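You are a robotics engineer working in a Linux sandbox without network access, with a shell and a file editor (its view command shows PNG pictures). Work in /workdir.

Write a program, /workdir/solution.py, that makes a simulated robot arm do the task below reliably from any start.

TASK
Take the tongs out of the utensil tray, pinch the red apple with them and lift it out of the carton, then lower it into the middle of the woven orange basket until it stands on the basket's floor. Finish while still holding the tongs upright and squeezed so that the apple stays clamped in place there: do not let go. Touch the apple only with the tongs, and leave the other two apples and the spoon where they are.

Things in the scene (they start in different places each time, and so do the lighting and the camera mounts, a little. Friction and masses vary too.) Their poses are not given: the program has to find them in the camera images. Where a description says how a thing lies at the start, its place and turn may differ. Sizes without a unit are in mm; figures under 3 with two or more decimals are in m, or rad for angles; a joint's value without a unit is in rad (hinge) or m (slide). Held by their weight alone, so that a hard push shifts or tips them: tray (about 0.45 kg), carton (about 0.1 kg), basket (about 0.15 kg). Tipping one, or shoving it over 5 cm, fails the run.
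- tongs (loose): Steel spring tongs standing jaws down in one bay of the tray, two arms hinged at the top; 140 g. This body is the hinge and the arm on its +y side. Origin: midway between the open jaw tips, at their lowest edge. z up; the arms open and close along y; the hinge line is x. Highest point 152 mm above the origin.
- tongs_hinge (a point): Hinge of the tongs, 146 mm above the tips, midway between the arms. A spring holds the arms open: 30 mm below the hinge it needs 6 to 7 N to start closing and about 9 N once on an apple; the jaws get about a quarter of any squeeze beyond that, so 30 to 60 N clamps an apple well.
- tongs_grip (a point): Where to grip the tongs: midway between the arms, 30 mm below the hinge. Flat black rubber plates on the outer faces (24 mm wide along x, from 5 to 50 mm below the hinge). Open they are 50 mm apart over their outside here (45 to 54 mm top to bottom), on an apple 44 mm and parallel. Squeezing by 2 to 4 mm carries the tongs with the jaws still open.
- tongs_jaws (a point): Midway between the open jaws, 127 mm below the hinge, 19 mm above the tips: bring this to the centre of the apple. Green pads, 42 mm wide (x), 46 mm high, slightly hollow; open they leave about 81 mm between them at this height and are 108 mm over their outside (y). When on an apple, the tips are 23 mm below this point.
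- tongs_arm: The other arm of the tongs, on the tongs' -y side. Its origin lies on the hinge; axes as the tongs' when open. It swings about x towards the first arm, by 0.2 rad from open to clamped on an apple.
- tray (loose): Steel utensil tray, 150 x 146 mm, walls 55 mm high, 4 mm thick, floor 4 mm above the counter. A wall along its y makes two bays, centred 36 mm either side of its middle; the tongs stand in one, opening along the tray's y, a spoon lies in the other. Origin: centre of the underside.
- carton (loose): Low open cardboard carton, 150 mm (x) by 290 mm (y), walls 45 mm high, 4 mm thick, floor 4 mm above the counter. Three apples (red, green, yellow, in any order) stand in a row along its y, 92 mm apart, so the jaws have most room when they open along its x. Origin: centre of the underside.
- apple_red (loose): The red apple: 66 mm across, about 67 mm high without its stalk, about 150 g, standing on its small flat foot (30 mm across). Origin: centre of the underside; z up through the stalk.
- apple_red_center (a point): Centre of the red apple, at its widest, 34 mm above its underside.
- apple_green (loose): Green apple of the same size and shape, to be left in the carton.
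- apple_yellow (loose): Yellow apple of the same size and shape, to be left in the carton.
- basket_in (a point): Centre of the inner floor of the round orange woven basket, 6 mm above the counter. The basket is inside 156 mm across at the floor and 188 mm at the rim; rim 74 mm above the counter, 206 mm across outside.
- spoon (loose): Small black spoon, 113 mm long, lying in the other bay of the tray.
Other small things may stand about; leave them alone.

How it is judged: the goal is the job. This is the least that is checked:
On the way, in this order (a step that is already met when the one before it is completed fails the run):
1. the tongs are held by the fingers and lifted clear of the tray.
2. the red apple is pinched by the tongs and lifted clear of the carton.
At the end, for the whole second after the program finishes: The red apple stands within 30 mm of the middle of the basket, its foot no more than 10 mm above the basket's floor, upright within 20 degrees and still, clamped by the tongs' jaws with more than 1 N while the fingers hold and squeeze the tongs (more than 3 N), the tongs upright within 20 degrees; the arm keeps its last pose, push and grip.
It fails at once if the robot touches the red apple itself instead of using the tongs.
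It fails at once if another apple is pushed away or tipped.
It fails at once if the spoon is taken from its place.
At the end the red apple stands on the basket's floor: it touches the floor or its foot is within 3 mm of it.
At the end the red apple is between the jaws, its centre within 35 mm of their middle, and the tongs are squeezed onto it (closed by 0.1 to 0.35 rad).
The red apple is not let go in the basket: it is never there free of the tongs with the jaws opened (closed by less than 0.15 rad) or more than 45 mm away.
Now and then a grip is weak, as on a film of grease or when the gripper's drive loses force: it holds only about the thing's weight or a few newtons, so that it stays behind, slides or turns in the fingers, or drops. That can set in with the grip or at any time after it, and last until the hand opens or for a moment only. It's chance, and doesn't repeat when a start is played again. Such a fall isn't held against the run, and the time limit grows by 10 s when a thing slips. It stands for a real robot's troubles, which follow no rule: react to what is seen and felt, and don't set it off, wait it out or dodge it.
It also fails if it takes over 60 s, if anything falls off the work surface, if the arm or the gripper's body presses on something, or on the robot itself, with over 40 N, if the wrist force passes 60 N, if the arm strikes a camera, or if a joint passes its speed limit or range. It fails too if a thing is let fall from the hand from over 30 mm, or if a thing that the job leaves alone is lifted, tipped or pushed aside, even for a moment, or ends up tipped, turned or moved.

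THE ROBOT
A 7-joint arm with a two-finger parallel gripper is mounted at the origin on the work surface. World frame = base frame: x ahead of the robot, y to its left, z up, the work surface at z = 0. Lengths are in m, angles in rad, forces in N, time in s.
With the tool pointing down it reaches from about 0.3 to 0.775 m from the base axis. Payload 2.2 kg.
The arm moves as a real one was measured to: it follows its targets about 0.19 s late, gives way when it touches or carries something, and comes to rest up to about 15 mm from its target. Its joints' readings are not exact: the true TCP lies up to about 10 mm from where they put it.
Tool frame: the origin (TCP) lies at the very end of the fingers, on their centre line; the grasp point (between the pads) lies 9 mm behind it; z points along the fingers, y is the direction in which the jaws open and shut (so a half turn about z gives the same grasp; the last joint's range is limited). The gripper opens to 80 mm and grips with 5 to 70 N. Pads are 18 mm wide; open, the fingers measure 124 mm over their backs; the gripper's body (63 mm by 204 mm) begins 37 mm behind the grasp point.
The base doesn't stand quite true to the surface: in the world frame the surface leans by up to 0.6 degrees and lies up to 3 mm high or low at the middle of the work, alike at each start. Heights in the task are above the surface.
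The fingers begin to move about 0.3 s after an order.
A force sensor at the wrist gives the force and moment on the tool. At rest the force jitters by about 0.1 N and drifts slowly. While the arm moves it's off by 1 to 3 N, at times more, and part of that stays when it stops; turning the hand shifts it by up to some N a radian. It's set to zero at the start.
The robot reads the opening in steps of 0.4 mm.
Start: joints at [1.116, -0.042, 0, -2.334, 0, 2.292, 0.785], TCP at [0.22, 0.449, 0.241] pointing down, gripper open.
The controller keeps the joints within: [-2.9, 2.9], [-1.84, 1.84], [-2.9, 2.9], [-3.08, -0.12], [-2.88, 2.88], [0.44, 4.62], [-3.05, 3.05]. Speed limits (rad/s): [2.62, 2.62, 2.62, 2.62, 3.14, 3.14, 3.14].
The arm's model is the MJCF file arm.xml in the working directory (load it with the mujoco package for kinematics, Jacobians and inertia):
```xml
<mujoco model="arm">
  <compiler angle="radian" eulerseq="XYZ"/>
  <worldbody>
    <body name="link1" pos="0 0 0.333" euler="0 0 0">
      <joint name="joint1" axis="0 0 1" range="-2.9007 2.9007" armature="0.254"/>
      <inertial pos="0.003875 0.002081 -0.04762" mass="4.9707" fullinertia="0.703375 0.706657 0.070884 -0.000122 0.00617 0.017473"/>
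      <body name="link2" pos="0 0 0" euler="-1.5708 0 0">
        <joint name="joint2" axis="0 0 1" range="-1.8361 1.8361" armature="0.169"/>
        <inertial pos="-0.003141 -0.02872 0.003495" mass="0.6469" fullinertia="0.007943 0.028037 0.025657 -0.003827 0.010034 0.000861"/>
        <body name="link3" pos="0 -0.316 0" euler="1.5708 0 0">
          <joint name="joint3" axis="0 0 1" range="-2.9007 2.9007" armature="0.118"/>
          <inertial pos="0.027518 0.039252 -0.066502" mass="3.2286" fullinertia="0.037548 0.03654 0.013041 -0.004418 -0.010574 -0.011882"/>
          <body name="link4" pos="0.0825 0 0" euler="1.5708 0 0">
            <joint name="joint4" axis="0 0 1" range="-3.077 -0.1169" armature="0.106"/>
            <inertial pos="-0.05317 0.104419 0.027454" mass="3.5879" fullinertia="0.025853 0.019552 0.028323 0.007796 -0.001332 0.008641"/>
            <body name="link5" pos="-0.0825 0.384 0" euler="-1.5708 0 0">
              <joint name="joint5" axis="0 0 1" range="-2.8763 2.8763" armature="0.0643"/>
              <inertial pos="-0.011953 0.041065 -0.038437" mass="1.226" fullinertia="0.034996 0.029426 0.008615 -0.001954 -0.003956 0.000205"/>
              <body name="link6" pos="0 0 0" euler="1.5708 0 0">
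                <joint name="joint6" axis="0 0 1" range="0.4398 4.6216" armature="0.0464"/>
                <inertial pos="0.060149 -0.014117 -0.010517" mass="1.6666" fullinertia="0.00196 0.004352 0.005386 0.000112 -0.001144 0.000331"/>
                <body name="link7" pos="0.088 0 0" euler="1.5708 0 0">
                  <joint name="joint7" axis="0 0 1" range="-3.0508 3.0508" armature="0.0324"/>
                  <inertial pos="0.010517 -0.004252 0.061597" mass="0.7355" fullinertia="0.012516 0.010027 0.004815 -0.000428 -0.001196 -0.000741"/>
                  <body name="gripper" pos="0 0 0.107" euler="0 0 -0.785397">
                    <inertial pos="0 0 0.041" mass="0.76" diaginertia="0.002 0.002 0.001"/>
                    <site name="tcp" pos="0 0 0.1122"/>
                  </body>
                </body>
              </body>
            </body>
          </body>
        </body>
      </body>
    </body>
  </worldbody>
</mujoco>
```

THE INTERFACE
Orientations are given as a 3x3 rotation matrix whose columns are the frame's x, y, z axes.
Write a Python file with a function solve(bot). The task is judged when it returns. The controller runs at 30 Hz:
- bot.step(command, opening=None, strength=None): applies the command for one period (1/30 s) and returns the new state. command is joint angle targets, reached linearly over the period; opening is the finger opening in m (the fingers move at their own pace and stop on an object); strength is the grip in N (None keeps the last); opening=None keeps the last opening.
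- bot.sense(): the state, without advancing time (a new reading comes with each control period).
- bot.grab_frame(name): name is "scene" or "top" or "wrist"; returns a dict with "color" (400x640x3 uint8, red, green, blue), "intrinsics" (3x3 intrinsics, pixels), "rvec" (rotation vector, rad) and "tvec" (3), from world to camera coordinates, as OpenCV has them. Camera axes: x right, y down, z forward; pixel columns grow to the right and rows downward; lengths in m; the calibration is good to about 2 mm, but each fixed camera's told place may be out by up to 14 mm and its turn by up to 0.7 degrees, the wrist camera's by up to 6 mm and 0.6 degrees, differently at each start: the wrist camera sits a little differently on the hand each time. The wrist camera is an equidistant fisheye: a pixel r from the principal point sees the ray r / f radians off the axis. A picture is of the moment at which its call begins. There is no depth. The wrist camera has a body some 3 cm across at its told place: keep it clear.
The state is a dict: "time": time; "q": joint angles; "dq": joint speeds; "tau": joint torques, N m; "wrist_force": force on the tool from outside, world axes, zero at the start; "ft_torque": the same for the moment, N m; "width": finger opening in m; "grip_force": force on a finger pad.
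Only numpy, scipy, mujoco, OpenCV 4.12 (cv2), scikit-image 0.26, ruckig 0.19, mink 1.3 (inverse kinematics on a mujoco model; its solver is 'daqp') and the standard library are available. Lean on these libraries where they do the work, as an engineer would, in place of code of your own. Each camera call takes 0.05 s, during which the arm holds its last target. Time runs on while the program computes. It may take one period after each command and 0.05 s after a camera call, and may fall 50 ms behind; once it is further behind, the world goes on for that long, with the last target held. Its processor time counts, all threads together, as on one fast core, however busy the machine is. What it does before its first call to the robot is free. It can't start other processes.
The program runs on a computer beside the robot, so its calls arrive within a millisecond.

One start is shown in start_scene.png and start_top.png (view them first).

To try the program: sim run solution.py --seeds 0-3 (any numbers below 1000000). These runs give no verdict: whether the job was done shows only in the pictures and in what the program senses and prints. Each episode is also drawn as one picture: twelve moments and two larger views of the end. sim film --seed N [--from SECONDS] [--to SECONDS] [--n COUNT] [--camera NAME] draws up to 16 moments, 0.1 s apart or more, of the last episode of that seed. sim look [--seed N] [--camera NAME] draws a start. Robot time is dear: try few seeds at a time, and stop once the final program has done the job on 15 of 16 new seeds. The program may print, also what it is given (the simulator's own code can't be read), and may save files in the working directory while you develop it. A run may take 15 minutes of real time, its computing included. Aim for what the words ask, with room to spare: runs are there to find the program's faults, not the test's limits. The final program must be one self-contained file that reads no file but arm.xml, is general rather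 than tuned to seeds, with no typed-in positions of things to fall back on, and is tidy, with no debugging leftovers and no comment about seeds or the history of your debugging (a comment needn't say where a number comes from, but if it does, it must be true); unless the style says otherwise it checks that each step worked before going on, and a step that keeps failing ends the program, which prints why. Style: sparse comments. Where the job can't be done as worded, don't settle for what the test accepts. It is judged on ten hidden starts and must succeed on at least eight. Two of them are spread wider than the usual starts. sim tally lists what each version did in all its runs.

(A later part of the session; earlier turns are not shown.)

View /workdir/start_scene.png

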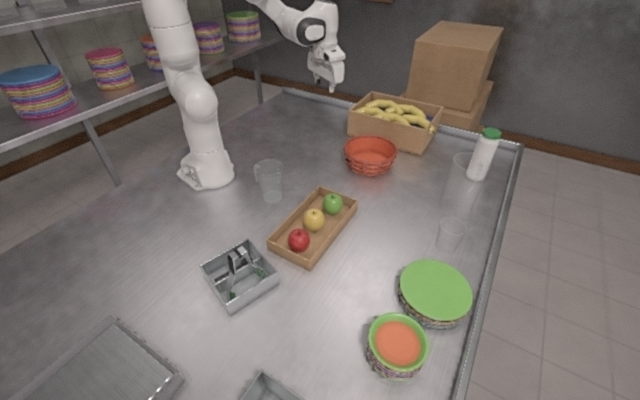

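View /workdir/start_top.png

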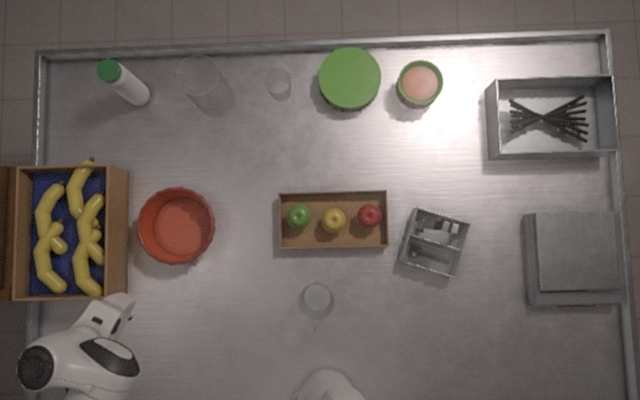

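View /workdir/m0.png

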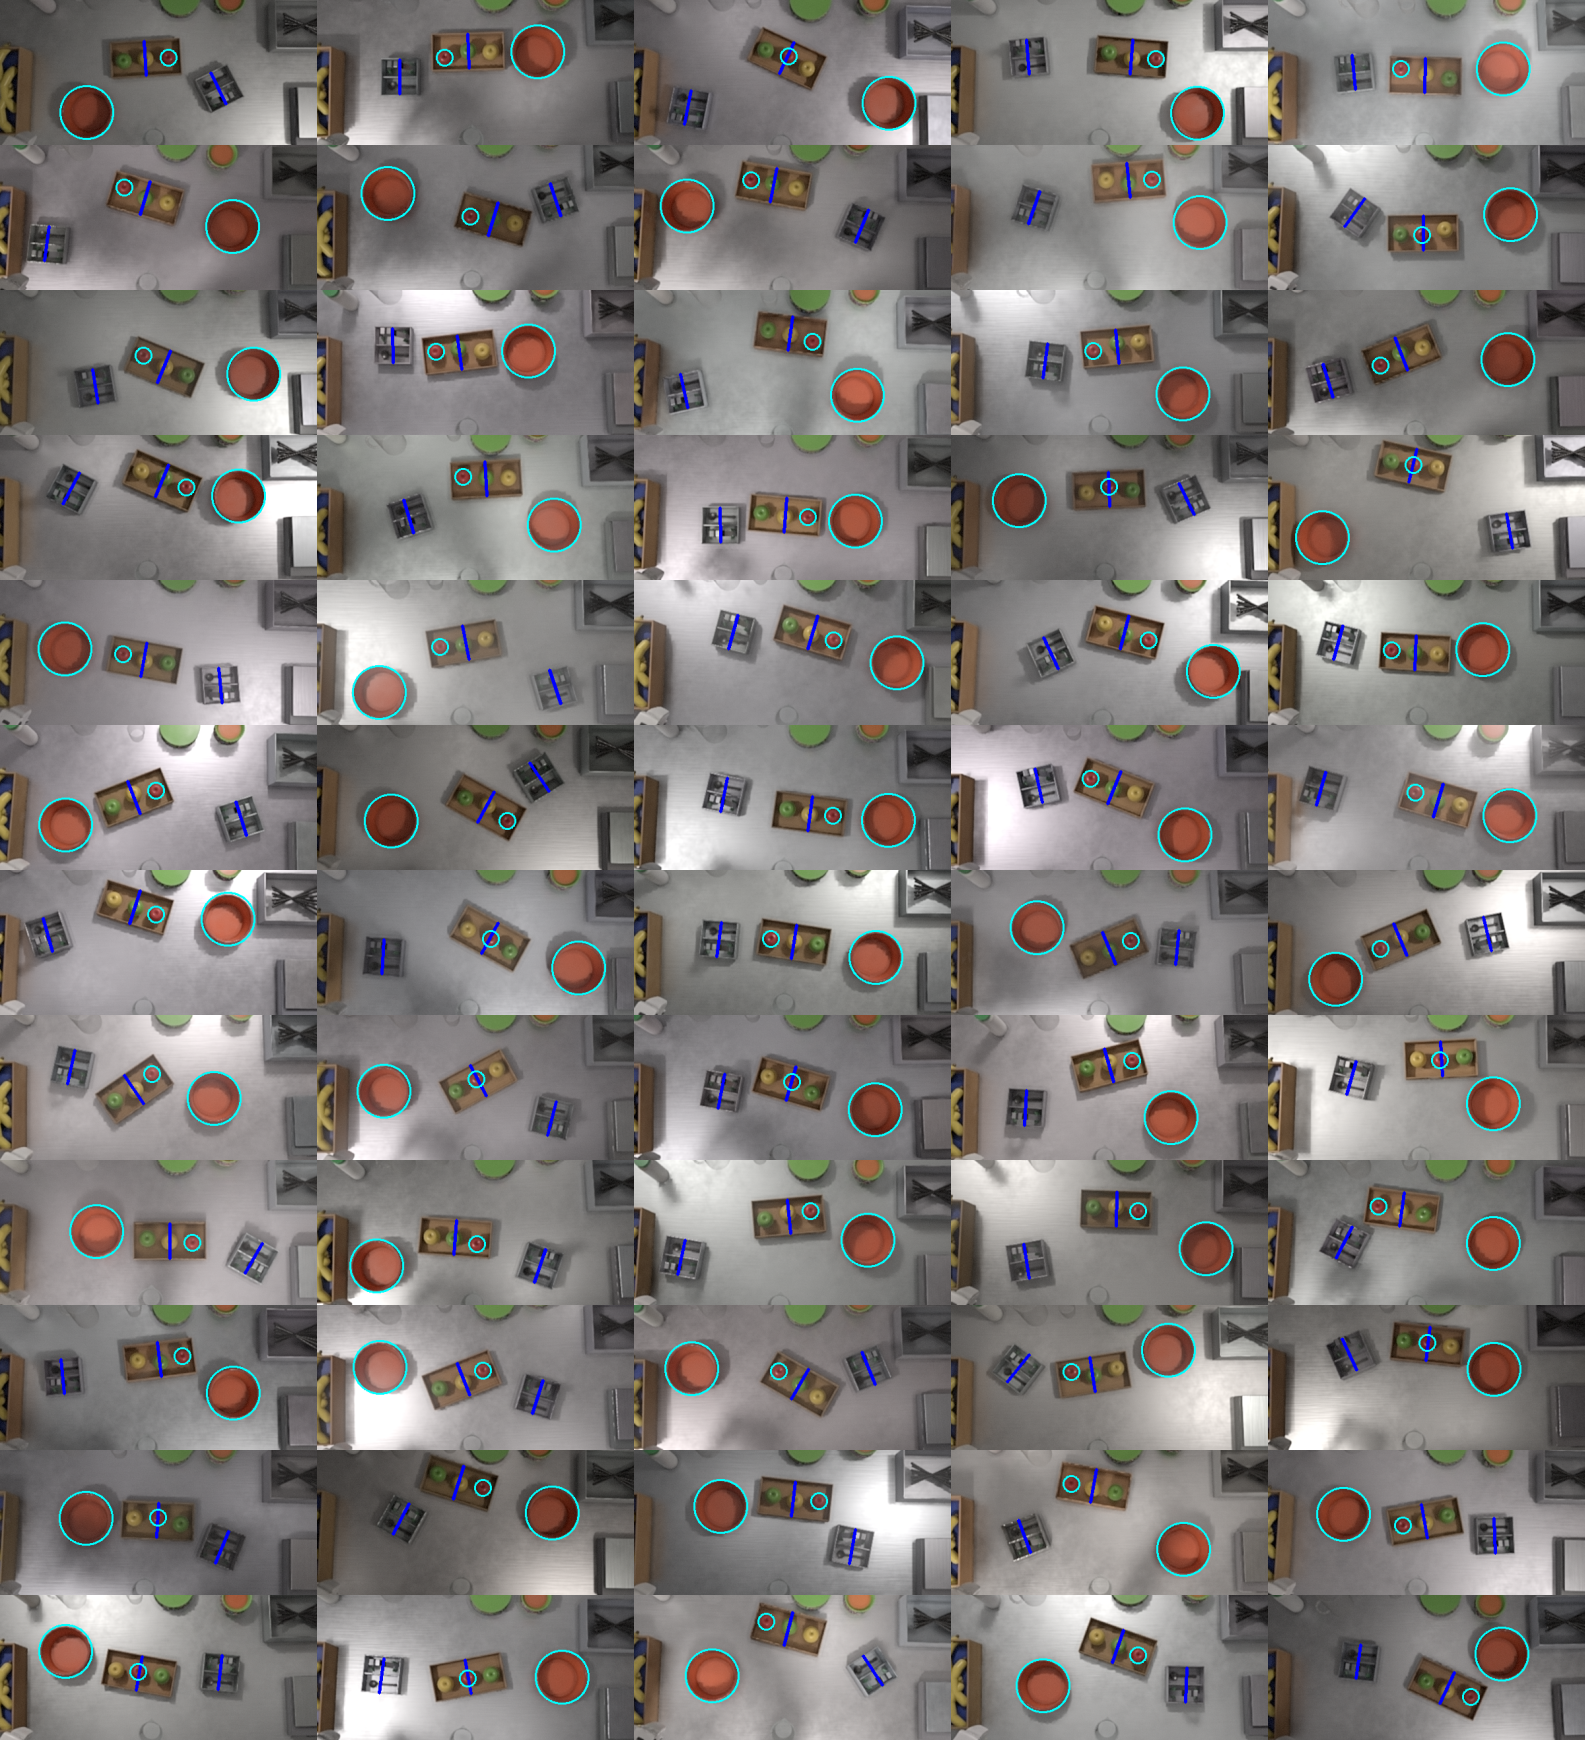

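```bash
cd /workdir; sim run solution.py --seeds 200-207 | sed 's/peaks (.*limit)//' | grep -v printed:
```

```text
seed 200: ran (29.89 s, 1.52 s of it while the program computed)
  : {'wrist_N': 4.38, 'joint_speed': 0.5}
    Done: the apple stands 2 mm from the basket's middle, the tongs squeezed with 50 N.
seed 201: ran (29.47 s, 1.41 s of it while the program computed)
  : {'wrist_N': 4.4, 'joint_speed': 0.49}
    Done: the apple stands 1 mm from the basket's middle, the tongs squeezed with 50 N.
seed 202: ran (29.3 s, 1.43 s of it while the program computed)
  : {'wrist_N': 4.63, 'joint_speed': 0.51}
    Done: the apple stands 1 mm from the basket's middle, the tongs squeezed with 50 N.
seed 203: ran (29.85 s, 1.85 s of it while the program computed)
  : {'wrist_N': 4.41, 'joint_speed': 0.6}
    Done: the apple stands 3 mm from the basket's middle, the tongs squeezed with 50 N.
seed 204: ran (30.07 s, 1.51 s of it while the program computed)
  : {'wrist_N': 4.08, 'joint_speed': 0.58}
    Done: the apple stands 2 mm from the basket's middle, the tongs squeezed with 50 N.
seed 205: ran (30.42 s, 1.52 s of it while the program computed)
  : {'wrist_N': 4.67, 'joint_speed': 0.57}
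    Done: the apple stands 4 mm from the basket's middle, the tongs squeezed with 50 N.
seed 206: ran (30.58 s, 1.98 s of it while the program computed)
  : {'wrist_N': 4.27, 'joint_speed': 0.53}
    Done: the apple stands 5 mm from the basket's middle, the tongs squeezed with 50 N.
seed 207: ran (30.32 s, 1.88 s of it while the program computed)
  : {'wrist_N': 4.17, 'joint_speed': 0.56}
    Done: the apple stands 2 mm from the basket's middle, the tongs squeezed with 50 N.
seed 200 drawn, picture: /workdir/pics/film_26_200.png
seed 201 drawn, picture: /workdir/pics/film_26_201.png
seed 202 drawn, picture: /workdir/pics/film_26_202.png
seed 203 drawn, picture: /workdir/pics/film_26_203.png
seed 204 drawn, picture: /workdir/pics/film_26_204.png
seed 205 drawn, picture: /workdir/pics/film_26_205.png
seed 206 drawn, picture: /workdir/pics/film_26_206.png
seed 207 drawn, picture: /workdir/pics/film_26_207.png
8 run
```

```bash
cd /workdir; cat > dev/ends.py <<'E'
import sys,glob,cv2,numpy as np
ims=[]
for s in range(int(sys.argv[1]),int(sys.argv[2])+1):
    im=cv2.imread(sorted(glob.glob(f'pics/film_*_{s}.png'))[-1]); e=cv2.resize(im[675:],(800,300),interpolation=3)
    st=np.vstack([cv2.resize(im[:225,:300],(200,150),interpolation=3),cv2.resize(im[450:675,900:],(200,150),interpolation=3)])
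    ims.append(cv2.putText(np.hstack([st,e]),str(s),(210,290),0,.8,(0,255,255),2))
cv2.imwrite('m0.png',np.vstack([np.hstack(ims[i:i+2]) for i in range(0,len(ims),2)]))
E
python dev/ends.py 200 207
```

View /workdir/m0.png

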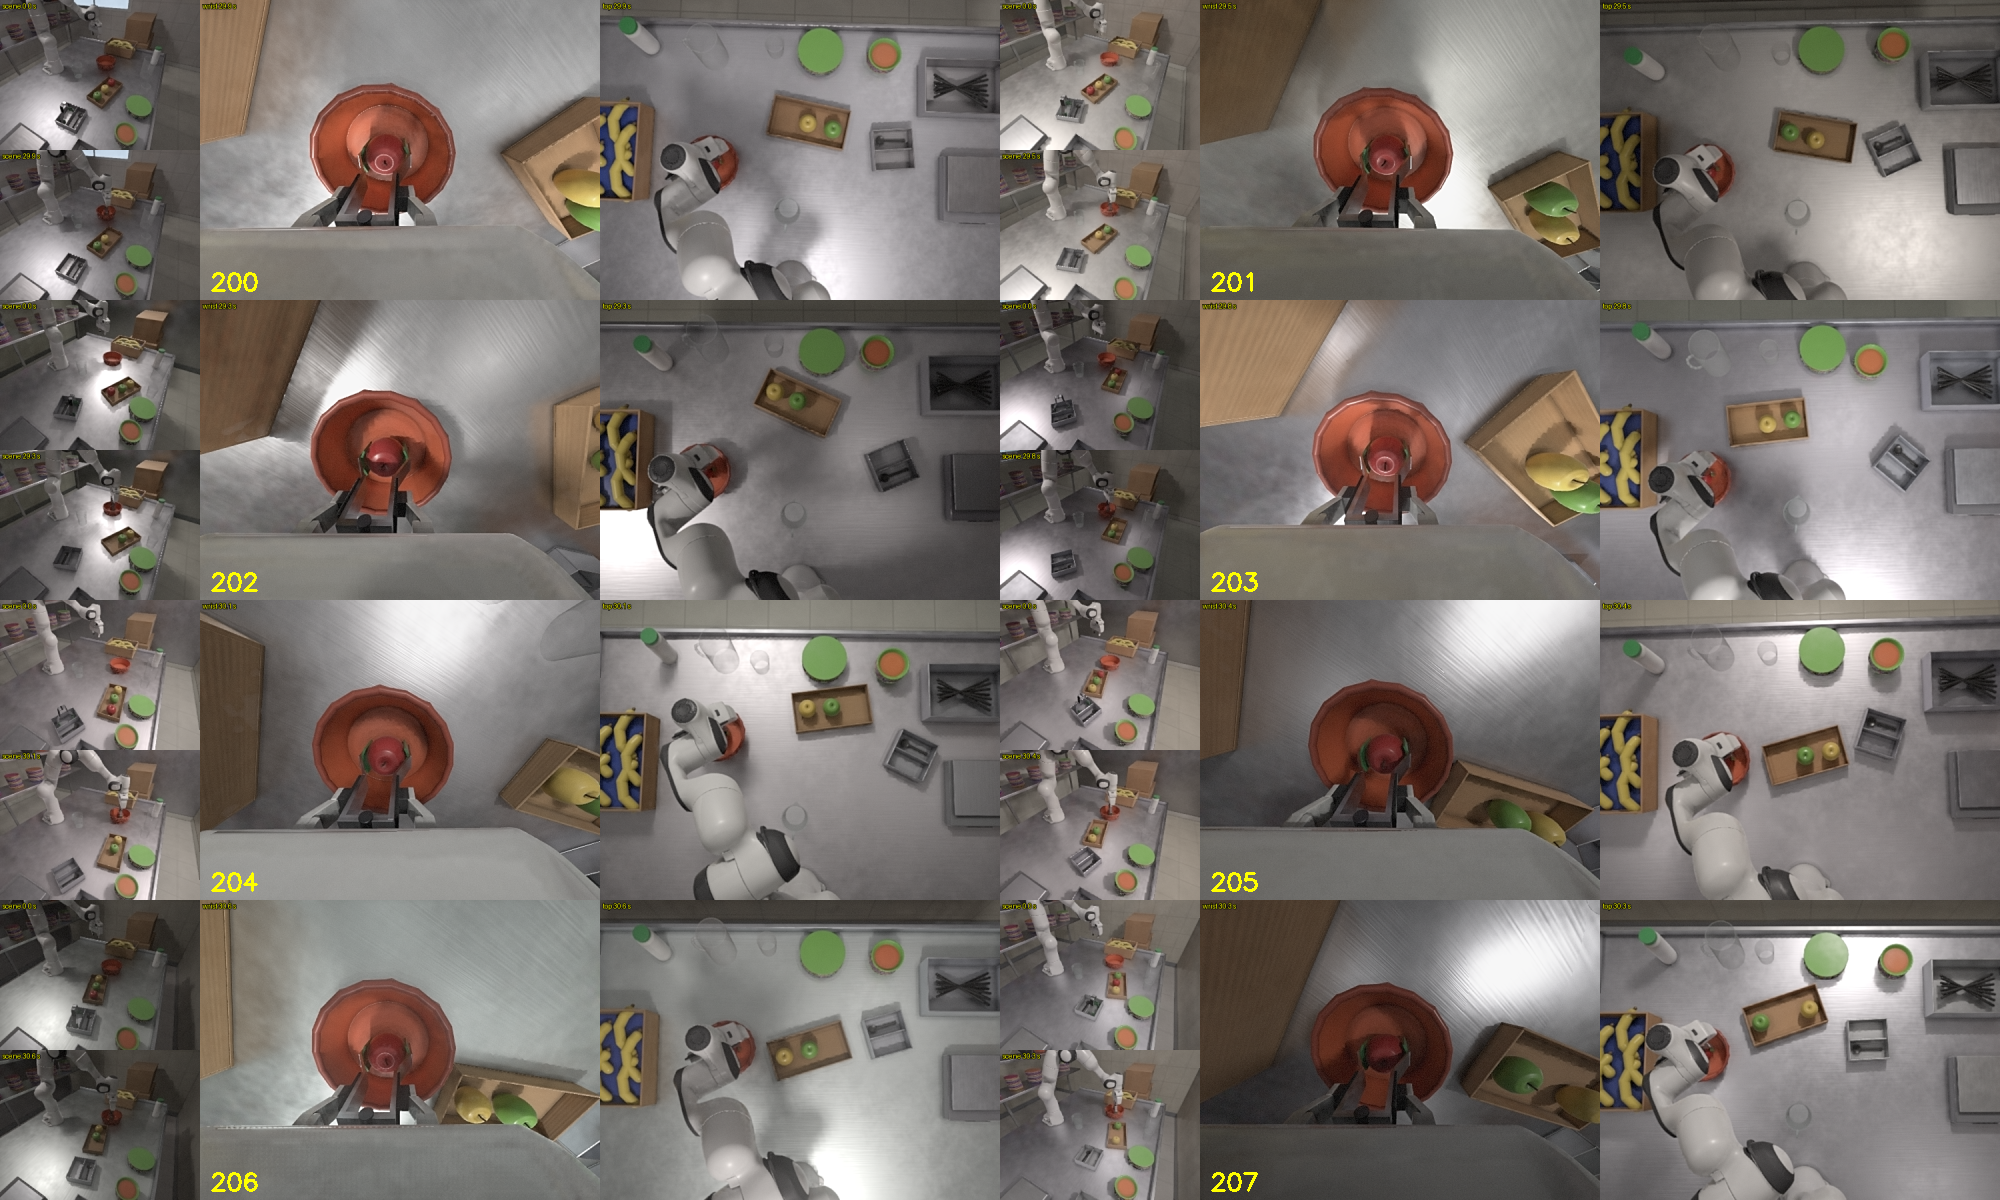

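```bash
cd /workdir; sim run solution.py --seeds 52,55,58,61,65,80,98,109 | sed 's/peaks (.*limit)//' | grep -vE "printed:|drawn"; sed -i 's/for s in range.*/for s in sys.argv[1:]:/' dev/ends.py; python dev/ends.py 52 55 58 61 65 80 98 109
```

View /workdir/m0.png

```text
seed 52: ran (29.17 s, 1.54 s of it while the program computed)
  : {'wrist_N': 4.33, 'joint_speed': 0.6}
    Done: the apple stands 4 mm from the basket's middle, the tongs squeezed with 50 N.
seed 55: ran (29.7 s, 1.6 s of it while the program computed)
  : {'wrist_N': 4.13, 'joint_speed': 0.59}
    Done: the apple stands 2 mm from the basket's middle, the tongs squeezed with 50 N.
seed 58: ran (29.1 s, 1.5 s of it while the program computed)
  : {'wrist_N': 4.62, 'joint_speed': 0.52}
    Done: the apple stands 3 mm from the basket's middle, the tongs squeezed with 50 N.
seed 61: ran (29.53 s, 1.6 s of it while the program computed)
  : {'wrist_N': 4.02, 'joint_speed': 0.46}
    Done: the apple stands 2 mm from the basket's middle, the tongs squeezed with 50 N.
seed 65: ran (29.08 s, 1.45 s of it while the program computed)
  : {'wrist_N': 4.07, 'joint_speed': 0.47}
    Done: the apple stands 3 mm from the basket's middle, the tongs squeezed with 50 N.
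seed 80: ran (28.55 s, 1.35 s of it while the program computed)
  : {'wrist_N': 4.21, 'joint_speed': 0.5}
    Done: the apple stands 3 mm from the basket's middle, the tongs squeezed with 50 N.
seed 98: ran (61.16 s, 5.58 s of it while the program computed)
  : {'wrist_N': 21.11, 'joint_speed': 0.59}
    At 16.7 s: the jaws hit something on the way down to the apple.
    At 22.5 s: the jaws hit something on the way down to the apple.
    At 29.5 s: the jaws hit something on the way down to the apple.
    At 38.8 s: the tongs slipped on the way to the apple.
    At 59.9 s: the apple left the jaws.
    Stopped: no success in 5 attempts.
seed 109: ran (29.49 s, 1.46 s of it while the program computed)
  : {'wrist_N': 4.15, 'joint_speed': 0.61}
    Done: the apple stands 2 mm from the basket's middle, the tongs squeezed with 50 N.
8 run
```

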